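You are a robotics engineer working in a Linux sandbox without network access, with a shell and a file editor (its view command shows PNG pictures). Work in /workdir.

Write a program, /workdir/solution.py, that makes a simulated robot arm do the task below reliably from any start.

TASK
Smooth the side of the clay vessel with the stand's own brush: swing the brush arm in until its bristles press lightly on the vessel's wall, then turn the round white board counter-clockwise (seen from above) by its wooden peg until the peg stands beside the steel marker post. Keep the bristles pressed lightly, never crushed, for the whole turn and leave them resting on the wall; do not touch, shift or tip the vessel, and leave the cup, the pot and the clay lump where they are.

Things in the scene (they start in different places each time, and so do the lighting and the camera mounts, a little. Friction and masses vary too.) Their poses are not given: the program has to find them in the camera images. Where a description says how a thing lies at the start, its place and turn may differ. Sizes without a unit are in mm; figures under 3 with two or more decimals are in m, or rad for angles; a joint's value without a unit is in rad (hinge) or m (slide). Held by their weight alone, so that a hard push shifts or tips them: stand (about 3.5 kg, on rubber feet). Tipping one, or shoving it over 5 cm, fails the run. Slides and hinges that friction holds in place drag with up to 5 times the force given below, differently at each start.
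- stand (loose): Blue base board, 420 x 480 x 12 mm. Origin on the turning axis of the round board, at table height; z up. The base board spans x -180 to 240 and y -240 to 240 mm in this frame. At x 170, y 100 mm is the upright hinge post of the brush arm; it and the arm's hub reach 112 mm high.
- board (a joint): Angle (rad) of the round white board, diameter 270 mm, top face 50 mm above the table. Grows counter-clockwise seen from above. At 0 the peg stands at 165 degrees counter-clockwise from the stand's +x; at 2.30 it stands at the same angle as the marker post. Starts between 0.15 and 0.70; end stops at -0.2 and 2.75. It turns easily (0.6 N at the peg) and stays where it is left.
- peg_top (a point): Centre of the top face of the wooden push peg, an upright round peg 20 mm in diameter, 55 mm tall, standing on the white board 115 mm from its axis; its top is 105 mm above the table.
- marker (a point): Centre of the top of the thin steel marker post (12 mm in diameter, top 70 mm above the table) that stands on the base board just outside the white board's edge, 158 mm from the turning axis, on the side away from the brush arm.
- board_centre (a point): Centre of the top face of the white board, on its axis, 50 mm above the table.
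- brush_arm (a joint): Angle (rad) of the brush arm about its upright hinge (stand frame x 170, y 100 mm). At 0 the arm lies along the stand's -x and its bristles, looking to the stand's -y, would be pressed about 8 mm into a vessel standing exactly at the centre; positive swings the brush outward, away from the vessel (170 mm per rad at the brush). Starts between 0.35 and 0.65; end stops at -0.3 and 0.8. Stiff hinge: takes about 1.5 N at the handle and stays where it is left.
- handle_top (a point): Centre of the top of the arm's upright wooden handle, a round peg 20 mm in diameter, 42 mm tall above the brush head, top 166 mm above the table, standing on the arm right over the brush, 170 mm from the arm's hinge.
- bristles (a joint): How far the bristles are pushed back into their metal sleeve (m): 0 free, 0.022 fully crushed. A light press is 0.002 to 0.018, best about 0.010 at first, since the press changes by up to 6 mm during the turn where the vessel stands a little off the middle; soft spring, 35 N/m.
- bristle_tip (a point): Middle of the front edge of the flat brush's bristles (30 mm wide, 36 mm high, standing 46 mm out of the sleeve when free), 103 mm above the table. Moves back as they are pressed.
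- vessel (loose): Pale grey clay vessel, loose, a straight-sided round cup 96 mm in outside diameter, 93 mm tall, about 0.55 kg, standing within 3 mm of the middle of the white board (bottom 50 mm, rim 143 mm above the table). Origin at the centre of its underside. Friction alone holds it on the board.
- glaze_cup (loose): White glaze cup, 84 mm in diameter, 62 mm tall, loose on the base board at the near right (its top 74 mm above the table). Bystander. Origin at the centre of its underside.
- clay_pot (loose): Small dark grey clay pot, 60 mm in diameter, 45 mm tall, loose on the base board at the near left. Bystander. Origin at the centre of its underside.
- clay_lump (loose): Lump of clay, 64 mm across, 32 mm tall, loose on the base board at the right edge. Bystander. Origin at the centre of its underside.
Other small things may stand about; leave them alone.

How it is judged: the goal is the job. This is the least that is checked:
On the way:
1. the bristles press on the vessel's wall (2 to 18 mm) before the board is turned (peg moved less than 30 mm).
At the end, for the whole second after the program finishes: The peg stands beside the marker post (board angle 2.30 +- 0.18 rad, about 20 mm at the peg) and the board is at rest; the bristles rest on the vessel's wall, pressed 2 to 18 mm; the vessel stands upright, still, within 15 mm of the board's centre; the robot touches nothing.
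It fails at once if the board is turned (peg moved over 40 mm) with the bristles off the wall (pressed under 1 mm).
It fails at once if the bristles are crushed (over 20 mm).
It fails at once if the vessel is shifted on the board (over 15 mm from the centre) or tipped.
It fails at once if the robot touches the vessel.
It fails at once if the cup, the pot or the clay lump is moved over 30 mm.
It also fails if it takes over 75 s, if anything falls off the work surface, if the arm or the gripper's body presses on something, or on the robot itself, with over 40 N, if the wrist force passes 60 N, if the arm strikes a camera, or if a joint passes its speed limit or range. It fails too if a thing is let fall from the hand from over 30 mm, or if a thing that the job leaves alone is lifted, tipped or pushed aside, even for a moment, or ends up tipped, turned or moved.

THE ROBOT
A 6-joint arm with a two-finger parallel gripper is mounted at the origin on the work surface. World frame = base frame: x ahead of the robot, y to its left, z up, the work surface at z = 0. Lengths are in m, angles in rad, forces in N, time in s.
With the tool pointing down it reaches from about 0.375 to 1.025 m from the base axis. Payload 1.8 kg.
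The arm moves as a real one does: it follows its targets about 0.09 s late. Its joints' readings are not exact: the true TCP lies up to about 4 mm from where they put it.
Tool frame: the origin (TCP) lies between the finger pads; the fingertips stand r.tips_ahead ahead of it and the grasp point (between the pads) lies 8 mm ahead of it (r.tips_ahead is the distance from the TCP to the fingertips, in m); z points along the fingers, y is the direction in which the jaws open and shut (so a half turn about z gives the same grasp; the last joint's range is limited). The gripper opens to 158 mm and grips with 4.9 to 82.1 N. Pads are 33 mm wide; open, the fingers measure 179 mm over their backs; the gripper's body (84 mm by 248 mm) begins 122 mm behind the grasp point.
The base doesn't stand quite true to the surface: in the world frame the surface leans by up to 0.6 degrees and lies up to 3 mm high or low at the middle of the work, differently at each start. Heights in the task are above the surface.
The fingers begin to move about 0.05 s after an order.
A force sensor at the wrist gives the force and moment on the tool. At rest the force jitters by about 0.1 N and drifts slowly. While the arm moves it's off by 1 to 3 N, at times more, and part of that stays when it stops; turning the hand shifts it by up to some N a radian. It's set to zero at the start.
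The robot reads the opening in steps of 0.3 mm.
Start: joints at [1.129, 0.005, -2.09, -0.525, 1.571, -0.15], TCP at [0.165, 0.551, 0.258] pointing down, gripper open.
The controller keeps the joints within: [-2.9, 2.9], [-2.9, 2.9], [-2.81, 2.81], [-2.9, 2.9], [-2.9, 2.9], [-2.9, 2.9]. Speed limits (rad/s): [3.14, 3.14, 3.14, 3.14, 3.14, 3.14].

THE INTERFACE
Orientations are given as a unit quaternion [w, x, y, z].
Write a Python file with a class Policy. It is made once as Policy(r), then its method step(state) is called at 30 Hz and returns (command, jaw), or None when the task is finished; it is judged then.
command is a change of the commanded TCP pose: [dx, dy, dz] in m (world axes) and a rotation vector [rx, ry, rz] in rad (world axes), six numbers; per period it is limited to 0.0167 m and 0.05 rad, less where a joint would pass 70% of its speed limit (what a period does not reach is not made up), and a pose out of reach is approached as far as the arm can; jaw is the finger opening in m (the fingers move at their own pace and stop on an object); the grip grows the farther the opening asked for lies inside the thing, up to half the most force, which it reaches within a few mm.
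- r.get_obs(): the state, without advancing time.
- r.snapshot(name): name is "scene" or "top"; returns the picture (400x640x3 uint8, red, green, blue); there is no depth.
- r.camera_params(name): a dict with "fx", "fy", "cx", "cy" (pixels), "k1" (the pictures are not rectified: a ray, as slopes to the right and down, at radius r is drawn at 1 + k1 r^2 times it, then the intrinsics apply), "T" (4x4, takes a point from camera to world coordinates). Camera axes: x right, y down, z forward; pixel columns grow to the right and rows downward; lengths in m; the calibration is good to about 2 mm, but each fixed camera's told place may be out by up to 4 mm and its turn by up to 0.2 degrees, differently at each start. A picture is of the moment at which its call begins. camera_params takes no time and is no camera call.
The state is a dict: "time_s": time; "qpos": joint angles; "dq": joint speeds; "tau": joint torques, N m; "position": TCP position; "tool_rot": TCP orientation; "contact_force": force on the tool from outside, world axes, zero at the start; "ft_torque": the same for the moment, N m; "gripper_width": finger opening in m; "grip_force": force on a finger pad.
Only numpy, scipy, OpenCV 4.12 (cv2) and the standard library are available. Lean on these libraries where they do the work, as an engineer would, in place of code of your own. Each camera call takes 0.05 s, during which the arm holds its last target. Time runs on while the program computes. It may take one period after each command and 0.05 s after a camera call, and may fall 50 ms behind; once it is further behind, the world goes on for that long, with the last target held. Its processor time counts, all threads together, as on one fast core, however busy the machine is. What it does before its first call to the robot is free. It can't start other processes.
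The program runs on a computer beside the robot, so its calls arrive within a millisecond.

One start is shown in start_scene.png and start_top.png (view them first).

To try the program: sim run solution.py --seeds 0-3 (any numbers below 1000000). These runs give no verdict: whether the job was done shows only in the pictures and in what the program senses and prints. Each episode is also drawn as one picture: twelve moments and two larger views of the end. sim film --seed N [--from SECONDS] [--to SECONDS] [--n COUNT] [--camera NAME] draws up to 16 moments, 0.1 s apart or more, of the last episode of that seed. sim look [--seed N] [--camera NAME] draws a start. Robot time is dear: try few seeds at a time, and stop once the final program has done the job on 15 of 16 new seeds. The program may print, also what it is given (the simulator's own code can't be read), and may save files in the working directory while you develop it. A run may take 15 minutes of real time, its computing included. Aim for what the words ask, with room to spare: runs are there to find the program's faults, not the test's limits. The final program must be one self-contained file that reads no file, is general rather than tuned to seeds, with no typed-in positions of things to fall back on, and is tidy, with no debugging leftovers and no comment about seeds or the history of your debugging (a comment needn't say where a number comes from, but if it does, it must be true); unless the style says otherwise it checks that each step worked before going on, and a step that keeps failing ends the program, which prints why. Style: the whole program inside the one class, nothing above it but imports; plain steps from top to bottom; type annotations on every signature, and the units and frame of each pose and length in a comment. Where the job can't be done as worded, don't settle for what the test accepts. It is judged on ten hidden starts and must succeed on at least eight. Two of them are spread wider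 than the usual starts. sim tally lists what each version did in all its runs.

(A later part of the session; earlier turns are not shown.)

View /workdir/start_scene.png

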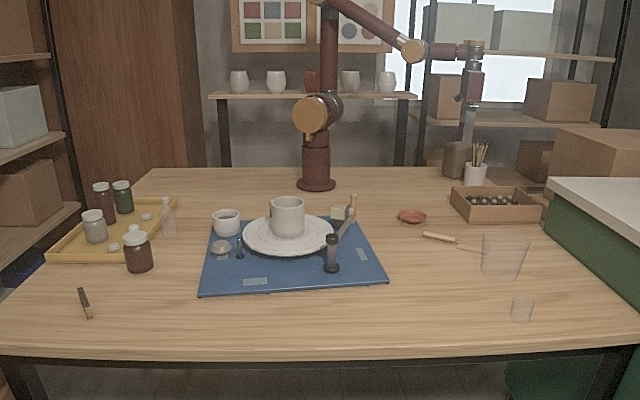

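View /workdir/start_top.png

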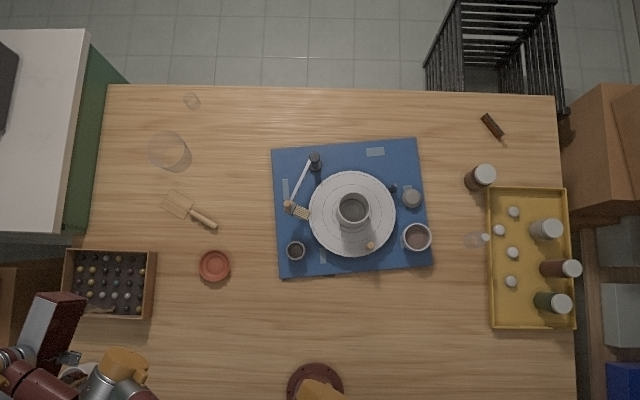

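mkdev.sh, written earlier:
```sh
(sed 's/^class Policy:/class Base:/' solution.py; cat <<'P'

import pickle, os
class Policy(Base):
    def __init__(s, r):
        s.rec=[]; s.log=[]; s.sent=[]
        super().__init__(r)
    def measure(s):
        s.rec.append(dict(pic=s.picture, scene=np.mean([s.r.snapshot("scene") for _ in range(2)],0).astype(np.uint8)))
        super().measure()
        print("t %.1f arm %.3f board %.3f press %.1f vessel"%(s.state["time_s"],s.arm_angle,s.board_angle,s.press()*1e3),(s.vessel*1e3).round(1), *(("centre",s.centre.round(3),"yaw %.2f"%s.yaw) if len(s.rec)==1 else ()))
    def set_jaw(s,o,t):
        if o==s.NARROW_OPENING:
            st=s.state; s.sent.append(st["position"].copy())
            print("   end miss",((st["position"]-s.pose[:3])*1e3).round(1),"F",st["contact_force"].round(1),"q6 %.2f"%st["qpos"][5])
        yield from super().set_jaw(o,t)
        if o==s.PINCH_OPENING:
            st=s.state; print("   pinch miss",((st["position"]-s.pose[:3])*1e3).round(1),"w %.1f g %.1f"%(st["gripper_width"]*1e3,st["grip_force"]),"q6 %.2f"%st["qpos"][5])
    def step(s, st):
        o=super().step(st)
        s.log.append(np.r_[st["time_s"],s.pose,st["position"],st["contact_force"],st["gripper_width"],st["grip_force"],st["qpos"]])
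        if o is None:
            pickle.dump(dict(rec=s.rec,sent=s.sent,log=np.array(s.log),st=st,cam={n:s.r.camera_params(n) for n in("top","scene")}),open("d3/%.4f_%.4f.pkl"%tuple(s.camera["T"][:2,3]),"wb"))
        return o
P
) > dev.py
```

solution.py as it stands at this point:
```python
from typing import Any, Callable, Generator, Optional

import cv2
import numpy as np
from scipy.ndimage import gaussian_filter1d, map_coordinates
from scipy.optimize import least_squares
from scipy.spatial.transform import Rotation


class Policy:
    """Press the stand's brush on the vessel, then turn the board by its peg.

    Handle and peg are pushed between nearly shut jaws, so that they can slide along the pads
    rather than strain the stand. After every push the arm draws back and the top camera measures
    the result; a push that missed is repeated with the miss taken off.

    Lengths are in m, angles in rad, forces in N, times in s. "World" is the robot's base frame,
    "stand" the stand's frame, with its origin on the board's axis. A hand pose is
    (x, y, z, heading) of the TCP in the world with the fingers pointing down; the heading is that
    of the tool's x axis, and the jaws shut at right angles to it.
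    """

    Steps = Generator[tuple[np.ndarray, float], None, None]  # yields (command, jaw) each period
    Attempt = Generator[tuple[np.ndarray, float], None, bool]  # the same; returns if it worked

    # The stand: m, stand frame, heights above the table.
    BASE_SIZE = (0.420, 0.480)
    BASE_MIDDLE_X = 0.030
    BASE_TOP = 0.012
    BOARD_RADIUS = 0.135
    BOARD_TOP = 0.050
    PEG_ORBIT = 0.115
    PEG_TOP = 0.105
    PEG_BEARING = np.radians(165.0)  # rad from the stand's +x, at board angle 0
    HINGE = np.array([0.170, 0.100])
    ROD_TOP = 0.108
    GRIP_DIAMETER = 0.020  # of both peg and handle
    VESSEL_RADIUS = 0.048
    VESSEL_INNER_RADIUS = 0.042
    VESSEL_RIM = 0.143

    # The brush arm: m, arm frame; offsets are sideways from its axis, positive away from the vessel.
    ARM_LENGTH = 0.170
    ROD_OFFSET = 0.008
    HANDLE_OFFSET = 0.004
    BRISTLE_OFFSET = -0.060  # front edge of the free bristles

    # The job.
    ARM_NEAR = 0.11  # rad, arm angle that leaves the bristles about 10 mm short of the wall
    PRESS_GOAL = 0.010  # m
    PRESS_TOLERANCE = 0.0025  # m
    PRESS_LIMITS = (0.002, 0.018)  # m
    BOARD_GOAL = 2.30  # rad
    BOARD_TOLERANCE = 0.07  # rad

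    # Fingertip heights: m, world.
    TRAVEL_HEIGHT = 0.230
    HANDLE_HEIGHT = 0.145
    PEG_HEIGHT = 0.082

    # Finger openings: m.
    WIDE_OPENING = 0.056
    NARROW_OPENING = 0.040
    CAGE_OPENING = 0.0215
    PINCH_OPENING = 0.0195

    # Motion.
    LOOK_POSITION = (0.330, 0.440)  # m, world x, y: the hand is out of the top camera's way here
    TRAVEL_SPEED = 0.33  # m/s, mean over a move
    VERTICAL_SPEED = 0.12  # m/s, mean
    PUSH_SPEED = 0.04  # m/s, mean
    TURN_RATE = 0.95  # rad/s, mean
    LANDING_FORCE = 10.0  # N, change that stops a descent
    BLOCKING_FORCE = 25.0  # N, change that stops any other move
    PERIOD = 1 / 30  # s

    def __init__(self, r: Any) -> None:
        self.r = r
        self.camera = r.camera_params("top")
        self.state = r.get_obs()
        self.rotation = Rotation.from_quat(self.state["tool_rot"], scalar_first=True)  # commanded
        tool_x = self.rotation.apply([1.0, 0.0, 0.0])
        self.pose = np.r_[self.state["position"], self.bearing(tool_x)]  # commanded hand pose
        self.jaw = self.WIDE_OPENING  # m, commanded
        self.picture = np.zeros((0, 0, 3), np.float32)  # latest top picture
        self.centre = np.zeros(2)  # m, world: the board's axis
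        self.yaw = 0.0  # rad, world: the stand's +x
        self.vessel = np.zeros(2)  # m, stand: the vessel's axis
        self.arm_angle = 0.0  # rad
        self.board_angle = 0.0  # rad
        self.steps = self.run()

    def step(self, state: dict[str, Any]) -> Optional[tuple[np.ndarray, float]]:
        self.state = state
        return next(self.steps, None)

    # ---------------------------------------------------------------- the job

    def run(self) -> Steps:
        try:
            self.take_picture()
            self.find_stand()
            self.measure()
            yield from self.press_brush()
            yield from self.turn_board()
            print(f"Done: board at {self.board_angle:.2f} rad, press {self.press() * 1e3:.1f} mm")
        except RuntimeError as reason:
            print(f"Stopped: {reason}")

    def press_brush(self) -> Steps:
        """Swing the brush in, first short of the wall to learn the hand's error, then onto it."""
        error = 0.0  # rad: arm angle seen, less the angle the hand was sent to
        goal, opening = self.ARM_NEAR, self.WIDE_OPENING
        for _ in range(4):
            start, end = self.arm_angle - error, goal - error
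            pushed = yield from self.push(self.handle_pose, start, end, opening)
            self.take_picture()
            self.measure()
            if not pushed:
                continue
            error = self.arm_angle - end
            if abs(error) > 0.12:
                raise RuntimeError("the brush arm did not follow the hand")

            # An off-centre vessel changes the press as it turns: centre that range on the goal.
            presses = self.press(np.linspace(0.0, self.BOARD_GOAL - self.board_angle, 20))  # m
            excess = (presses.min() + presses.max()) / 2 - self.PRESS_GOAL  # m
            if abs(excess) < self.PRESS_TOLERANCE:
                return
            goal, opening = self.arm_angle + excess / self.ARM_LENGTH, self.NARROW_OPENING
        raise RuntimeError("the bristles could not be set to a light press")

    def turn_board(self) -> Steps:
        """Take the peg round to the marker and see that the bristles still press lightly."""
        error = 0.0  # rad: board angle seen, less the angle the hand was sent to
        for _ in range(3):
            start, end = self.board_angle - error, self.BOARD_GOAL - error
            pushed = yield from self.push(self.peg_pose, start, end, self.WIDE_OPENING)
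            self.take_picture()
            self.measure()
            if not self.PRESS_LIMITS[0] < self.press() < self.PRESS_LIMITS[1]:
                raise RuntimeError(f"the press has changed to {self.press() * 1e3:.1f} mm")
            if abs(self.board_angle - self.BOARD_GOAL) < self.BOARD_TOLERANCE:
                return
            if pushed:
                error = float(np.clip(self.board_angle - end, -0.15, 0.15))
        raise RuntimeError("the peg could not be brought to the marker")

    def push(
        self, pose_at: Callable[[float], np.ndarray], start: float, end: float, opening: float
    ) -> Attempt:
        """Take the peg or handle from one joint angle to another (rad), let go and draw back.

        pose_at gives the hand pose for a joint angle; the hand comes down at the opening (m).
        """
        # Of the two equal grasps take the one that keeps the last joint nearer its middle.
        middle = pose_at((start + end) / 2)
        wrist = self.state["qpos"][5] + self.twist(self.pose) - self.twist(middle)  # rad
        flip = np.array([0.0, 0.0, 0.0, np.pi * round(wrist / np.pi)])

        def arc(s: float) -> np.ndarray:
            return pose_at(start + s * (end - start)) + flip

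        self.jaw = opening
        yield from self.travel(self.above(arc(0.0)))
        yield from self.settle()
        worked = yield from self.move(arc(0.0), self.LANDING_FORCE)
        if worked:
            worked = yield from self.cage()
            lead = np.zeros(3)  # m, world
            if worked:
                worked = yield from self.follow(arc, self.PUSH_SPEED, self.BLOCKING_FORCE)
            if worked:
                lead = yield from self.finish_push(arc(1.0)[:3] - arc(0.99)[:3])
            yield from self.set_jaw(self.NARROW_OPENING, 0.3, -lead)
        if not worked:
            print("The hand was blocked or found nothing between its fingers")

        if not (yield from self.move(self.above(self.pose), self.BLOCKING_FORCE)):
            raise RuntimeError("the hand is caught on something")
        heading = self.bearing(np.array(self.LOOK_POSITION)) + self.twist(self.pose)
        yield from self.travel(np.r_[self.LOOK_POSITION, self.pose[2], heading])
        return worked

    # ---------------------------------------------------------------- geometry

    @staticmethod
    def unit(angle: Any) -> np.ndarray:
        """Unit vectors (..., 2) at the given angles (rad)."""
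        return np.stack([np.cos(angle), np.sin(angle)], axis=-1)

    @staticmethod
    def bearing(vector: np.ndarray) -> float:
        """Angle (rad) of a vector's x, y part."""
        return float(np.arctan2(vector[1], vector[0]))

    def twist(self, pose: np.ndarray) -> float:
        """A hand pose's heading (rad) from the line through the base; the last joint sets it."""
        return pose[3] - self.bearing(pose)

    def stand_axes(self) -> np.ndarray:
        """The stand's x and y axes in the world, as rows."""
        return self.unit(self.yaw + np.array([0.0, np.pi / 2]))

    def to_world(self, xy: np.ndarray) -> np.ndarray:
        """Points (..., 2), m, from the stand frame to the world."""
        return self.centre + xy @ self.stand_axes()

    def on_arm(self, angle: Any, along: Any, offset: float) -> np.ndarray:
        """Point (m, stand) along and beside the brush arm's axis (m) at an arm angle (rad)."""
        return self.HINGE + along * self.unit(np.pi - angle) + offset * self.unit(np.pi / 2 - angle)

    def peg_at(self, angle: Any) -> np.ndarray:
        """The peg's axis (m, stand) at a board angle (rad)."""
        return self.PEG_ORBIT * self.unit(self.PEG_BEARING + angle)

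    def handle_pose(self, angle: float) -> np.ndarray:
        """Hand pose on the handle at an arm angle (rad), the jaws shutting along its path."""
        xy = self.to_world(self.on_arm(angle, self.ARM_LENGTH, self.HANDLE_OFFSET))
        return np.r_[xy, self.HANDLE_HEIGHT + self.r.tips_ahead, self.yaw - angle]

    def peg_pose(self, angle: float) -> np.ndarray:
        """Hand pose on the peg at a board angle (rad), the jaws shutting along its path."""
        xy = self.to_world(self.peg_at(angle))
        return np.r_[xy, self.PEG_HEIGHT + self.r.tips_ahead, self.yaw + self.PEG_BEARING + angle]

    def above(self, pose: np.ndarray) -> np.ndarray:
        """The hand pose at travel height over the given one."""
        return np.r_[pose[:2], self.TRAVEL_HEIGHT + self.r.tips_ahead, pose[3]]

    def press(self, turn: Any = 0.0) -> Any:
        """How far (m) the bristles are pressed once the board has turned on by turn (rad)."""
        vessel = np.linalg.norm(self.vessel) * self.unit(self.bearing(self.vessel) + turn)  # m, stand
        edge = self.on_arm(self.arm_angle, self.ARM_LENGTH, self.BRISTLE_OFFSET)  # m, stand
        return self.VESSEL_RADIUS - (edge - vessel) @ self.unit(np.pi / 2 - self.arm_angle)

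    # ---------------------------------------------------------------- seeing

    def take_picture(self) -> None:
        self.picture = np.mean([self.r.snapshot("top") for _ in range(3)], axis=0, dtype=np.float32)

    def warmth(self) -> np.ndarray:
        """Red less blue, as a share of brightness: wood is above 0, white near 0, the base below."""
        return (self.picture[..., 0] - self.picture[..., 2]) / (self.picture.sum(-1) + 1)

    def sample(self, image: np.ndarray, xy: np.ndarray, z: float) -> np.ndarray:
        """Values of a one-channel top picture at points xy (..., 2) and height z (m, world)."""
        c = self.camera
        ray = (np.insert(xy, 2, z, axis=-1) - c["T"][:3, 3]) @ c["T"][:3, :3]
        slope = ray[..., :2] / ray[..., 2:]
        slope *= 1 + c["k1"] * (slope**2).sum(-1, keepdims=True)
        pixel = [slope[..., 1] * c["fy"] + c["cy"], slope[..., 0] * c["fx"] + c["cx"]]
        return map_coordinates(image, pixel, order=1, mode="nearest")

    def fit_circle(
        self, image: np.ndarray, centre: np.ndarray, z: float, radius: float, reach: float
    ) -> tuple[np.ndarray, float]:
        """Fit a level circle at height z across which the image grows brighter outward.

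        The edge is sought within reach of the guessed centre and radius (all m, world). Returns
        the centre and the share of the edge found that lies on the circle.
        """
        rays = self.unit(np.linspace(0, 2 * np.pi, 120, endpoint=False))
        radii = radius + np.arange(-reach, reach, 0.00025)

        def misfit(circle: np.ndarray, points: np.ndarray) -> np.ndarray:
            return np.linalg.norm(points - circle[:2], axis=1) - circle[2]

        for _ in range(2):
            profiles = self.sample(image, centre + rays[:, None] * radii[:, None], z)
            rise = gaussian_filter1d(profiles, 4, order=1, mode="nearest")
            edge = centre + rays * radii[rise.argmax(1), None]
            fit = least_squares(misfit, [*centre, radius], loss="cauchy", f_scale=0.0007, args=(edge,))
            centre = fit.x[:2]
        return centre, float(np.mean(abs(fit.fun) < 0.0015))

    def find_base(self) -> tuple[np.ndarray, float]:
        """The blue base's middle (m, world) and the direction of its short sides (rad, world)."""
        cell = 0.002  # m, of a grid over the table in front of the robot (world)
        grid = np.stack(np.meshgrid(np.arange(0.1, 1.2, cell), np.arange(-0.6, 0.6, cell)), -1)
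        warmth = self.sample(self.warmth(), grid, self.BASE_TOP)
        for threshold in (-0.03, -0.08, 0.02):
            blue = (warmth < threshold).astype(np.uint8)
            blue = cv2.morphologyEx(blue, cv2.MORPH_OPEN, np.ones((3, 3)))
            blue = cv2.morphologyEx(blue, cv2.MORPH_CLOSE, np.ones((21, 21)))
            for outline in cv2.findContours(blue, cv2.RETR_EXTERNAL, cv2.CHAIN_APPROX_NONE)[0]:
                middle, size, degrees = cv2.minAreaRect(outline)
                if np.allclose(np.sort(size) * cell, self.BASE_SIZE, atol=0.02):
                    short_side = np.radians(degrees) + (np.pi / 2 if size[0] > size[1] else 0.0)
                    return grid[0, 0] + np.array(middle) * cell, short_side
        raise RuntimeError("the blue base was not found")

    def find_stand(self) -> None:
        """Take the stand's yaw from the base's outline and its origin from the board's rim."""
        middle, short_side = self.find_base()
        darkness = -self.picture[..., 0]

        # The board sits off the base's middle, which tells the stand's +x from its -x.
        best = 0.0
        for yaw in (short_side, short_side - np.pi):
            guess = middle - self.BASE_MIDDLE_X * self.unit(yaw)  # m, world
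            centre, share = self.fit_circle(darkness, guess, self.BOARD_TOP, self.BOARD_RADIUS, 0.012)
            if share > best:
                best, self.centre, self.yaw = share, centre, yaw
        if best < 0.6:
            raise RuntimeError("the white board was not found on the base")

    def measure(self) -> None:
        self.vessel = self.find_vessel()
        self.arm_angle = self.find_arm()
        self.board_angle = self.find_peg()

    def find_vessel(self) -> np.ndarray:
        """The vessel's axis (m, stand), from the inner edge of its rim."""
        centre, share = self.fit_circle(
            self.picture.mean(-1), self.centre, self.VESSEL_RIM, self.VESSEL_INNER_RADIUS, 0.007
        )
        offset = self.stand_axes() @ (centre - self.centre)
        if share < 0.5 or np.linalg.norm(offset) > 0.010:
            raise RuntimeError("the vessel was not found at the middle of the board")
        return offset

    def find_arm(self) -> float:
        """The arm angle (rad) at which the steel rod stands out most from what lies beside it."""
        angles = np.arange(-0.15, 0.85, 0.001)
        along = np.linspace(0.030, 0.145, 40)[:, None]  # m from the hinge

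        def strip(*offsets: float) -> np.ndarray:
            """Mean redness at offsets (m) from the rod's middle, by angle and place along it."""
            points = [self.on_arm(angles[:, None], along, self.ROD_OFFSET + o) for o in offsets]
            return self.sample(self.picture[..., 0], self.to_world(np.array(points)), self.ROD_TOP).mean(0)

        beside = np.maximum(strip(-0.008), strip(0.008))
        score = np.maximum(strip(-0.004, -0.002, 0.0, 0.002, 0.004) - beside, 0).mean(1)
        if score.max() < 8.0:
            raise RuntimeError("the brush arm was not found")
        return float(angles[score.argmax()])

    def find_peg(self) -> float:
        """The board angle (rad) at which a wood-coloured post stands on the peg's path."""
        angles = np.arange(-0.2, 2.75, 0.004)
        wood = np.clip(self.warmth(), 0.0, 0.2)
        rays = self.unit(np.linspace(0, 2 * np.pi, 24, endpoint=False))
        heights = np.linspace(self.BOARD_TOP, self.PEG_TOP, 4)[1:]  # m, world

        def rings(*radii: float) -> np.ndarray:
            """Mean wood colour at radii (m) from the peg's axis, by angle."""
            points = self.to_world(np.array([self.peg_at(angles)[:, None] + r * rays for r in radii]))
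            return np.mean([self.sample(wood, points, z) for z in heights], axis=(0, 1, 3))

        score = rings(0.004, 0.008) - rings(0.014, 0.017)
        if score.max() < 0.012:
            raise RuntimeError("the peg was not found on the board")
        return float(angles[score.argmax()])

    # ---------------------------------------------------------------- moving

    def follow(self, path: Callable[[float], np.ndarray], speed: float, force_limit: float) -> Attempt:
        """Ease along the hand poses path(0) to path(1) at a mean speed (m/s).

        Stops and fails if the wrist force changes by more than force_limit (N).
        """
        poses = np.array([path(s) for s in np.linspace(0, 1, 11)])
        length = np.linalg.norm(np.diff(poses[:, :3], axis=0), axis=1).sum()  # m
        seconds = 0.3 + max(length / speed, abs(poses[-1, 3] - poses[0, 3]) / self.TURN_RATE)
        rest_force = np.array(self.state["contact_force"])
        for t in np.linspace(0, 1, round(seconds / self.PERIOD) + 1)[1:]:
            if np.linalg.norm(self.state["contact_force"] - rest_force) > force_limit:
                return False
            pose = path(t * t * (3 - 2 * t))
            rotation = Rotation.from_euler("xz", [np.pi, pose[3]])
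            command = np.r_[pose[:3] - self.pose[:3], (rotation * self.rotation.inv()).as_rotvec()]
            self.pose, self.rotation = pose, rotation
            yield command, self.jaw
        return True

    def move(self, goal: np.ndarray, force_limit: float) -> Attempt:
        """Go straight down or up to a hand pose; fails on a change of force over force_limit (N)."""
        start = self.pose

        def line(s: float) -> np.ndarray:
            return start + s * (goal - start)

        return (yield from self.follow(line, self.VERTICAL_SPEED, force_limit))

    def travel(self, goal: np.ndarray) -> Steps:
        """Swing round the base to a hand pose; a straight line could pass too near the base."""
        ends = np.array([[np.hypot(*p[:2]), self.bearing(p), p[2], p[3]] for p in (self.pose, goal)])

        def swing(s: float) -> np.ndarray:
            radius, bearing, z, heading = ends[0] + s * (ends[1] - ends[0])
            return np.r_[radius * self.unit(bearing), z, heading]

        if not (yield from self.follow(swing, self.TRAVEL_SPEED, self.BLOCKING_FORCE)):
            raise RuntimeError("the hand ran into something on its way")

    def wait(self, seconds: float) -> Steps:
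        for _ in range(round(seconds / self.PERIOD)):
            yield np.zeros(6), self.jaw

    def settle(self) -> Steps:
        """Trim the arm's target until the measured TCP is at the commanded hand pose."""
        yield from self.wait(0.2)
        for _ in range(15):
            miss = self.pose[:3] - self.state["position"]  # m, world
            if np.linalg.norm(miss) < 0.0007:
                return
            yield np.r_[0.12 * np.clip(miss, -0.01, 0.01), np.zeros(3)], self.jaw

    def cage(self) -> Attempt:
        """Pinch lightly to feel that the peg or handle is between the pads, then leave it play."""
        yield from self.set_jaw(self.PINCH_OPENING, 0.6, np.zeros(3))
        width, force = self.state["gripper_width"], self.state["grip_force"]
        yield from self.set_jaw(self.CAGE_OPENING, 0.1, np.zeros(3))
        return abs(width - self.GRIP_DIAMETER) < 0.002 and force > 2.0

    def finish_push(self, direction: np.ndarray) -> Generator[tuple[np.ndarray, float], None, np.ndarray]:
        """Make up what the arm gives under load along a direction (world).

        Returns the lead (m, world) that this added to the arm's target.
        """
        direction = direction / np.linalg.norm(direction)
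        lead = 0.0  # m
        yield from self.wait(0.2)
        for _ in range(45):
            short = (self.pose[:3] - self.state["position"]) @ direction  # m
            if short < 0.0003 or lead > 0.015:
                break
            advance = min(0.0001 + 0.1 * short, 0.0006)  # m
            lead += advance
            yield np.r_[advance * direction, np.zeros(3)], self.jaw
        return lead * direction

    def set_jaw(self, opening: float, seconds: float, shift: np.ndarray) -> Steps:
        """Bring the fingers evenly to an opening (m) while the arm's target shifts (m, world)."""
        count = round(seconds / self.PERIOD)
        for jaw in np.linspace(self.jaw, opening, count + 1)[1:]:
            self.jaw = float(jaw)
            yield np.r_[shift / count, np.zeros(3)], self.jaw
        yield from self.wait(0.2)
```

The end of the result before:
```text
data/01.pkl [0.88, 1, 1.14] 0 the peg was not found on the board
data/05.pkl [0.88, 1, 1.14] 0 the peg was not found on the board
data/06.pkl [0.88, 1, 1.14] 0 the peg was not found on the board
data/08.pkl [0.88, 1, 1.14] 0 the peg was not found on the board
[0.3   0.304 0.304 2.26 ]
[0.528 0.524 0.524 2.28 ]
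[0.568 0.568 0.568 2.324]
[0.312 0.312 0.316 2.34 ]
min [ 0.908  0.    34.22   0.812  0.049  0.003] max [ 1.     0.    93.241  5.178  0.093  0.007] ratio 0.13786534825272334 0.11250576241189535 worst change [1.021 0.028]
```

```bash
cd /workdir; python3 - <<'E'
s=open('solution.py').read()
s=s.replace("""        wood = np.clip(self.warmth(), 0.0, 0.2)
""","""        warmth = self.warmth()
        white = np.median(self.sample(warmth, self.to_world(self.peg_at(angles)), self.BOARD_TOP))
        wood = np.clip(warmth - white, 0.0, 0.2)
""").replace("Mean redness at offsets","Mean red value at offsets")
open('solution.py','w').write(s)
E
python3 rob.py; sh mkdev.sh; sim run dev.py --seeds 100-103; python3 chk.py 4 8
```

View /workdir/z.png

```text
[0.304 0.304 0.304 2.26 ]
[0.528 0.524 0.524 2.28 ]
[0.568 0.568 0.568 2.324]
[0.312 0.312 0.312 2.34 ]
min [ 0.908  0.    34.22   0.812  0.046  0.   ] max [ 1.     0.    93.241  5.178  0.09   0.002] ratio 0.13786534825272334 0.030952878618505295 worst change [1.021 0.008]
seed 100: ran (36.4 s)
  peaks (forces smoothed over 0.04 s; joint_speed as a share of its limit): {'wrist_N': 4.57, 'joint_speed': 0.27}
  printed:
    t 0.0 arm 0.646 board 0.708 press -72.0 vessel [2.4 0.9] centre [ 0.568 -0.048] yaw -0.38
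       pinch miss [ 0.4  0.6 -0.2] w 19.6 g 7.7 q6 1.10
       end miss [0.3 0.2 0.1] F [1.4 2.1 1.5] lead 0.0 q6 0.46
       released [-1.1 -1.1 -1.2]
    t 11.8 arm 0.076 board 0.708 press -3.5 vessel [2.6 0.9]
       pinch miss [ 0.3  0.4 -0.3] w 19.6 g 8.3 q6 0.47
       end miss [-0.6 -0.  -1. ] F [ 2.4  2.1 -1.6] lead 0.0 q6 0.37
       released [-0.5 -1.  -0.7]
    t 20.2 arm 0.000 board 0.708 press 8.9 vessel [2.6 0.9]
       pinch miss [-0.4  1.2 -1. ] w 19.6 g 8.5 q6 -0.37
       end miss [-0.  -0.3 -0.3] F [-2.3 -2.4  0.3] lead 0.0 q6 -2.08
       released [ 1.3  2.4 -0.1]
    t 34.9 arm 0.000 board 2.272 press 10.6 vessel [-0.2  2.6]
    Done: board at 2.27 rad, press 10.6 mm
seed 101: ran (36.8 s)
  peaks (forces smoothed over 0.04 s; joint_speed as a share of its limit): {'wrist_N': 5.09, 'joint_speed': 0.31}
  printed:
    t 0.0 arm 0.454 board 0.420 press -54.9 vessel [-1.7  2.5] centre [0.591 0.061] yaw 0.33
       pinch miss [-0.5  0.9 -0.2] w 19.6 g 7.4 q6 0.39
       end miss [-1.8 -0.6 -1.6] F [-0.2  3.3 -1.6] lead 0.0 q6 -0.06
       released [-0.8 -1.7 -0.8]
    t 9.8 arm 0.105 board 0.420 press -7.0 vessel [-1.7  2.5]
       pinch miss [ 0.2  0.7 -0.3] w 19.6 g 8.0 q6 -0.06
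       end miss [ 0.3 -0.5 -0.4] F [ 1.5  4.4 -1.9] lead 0.0 q6 -0.21
       released [ 0.7 -3.6 -0. ]
    t 17.8 arm -0.006 board 0.420 press 11.5 vessel [-1.7  2.5]
       pinch miss [ 0.1 -0.9 -0. ] w 19.6 g 8.1 q6 2.49
       end miss [ 0.2  0.  -0. ] F [-0.  -3.1  1.3] lead 0.0 q6 0.62
       released [-0.2  1.2 -0.5]
    t 35.2 arm -0.006 board 2.320 press 8.3 vessel [-2.4 -0.7]
    Done: board at 2.32 rad, press 8.3 mm
seed 102: ran (33.0 s)
  peaks (forces smoothed over 0.04 s; joint_speed as a share of its limit): {'wrist_N': 4.4, 'joint_speed': 0.26}
  printed:
    t 0.0 arm 0.388 board 0.656 press -49.7 vessel [ 1.  -1.3] centre [0.546 0.084] yaw 0.11
       pinch miss [ 0.3 -1.5 -0.1] w 19.6 g 8.5 q6 0.57
       end miss [-0.8  0.3 -0.4] F [-1.5  2.9 -2.3] lead 0.0 q6 0.22
       released [ 1.1 -2.6  0.6]
    t 9.4 arm 0.128 board 0.652 press -14.1 vessel [ 1.  -1.4]
       pinch miss [ 0.6  0.5 -0. ] w 19.6 g 8.5 q6 0.22
       end miss [ 0.1 -0.5 -0.4] F [-2.8  3.   1.2] lead 0.0 q6 0.04
       released [ 1.4 -3.6  0. ]
    t 17.3 arm -0.014 board 0.656 press 9.0 vessel [ 1.  -1.4]
       pinch miss [ 0.2 -1.1 -0.6] w 19.9 g 8.9 q6 -0.64
       end miss [ 0.4 -0.6 -0.2] F [-0.8 -2.4  0.3] lead 0.0 q6 -2.32
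       released [ 0.5  1.5 -0.4]
    t 31.4 arm -0.014 board 2.324 press 9.8 vessel [ 0.2 -0.6]
    Done: board at 2.32 rad, press 9.8 mm
seed 103: ran (37.63 s)
  peaks (forces smoothed over 0.04 s; joint_speed as a share of its limit): {'wrist_N': 10.52, 'joint_speed': 0.32}
  printed:
    t 0.0 arm 0.344 board 0.268 press -45.1 vessel [ 0.6 -1.9] centre [0.535 0.038] yaw 0.29
       pinch miss [ 1.  -4.1  0.2] w 19.6 g 7.9 q6 0.27
       end miss [-2.3 -0.2 -2.7] F [-7.1  5.1  4.2] lead 5.6 q6 -0.06
       released [-0.6 -2.6 -1.6]
    t 9.5 arm 0.146 board 0.268 press -17.4 vessel [ 0.6 -1.8]
       pinch miss [-0.6  0.8 -0. ] w 19.6 g 8.0 q6 -0.05
       end miss [-1.1 -0.2 -1.7] F [-5.6  4.8  6. ] lead 3.7 q6 -0.25
       released [-0.6 -3.8 -1.8]
    t 18.0 arm -0.008 board 0.268 press 7.5 vessel [ 0.6 -1.9]
       pinch miss [-0.6 -1.8 -0.2] w 19.6 g 8.1 q6 2.65
       end miss [-0.4  0.2 -0.6] F [-1.3 -2.5  1.6] lead 1.0 q6 0.60
       released [-0.2  1.6 -0.8]
    t 36.1 arm -0.008 board 2.352 press 11.3 vessel [-0.2  1.9]
    Done: board at 2.35 rad, press 11.3 mm
seed 100 drawn, picture: /workdir/pics/film_21_100.png
seed 101 drawn, picture: /workdir/pics/film_21_101.png
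seed 102 drawn, picture: /workdir/pics/film_21_102.png
seed 103 drawn, picture: /workdir/pics/film_21_103.png
4 run
[590.6  60.6] rod delta 18.9 encoder delta 19.8
[545.7  84.2] rod delta 24.1 encoder delta 23.7
[534.9  38.1] rod delta 26.2 encoder delta 26.0
[567.7 -47.5] rod delta 12.9 encoder delta 13.2
```

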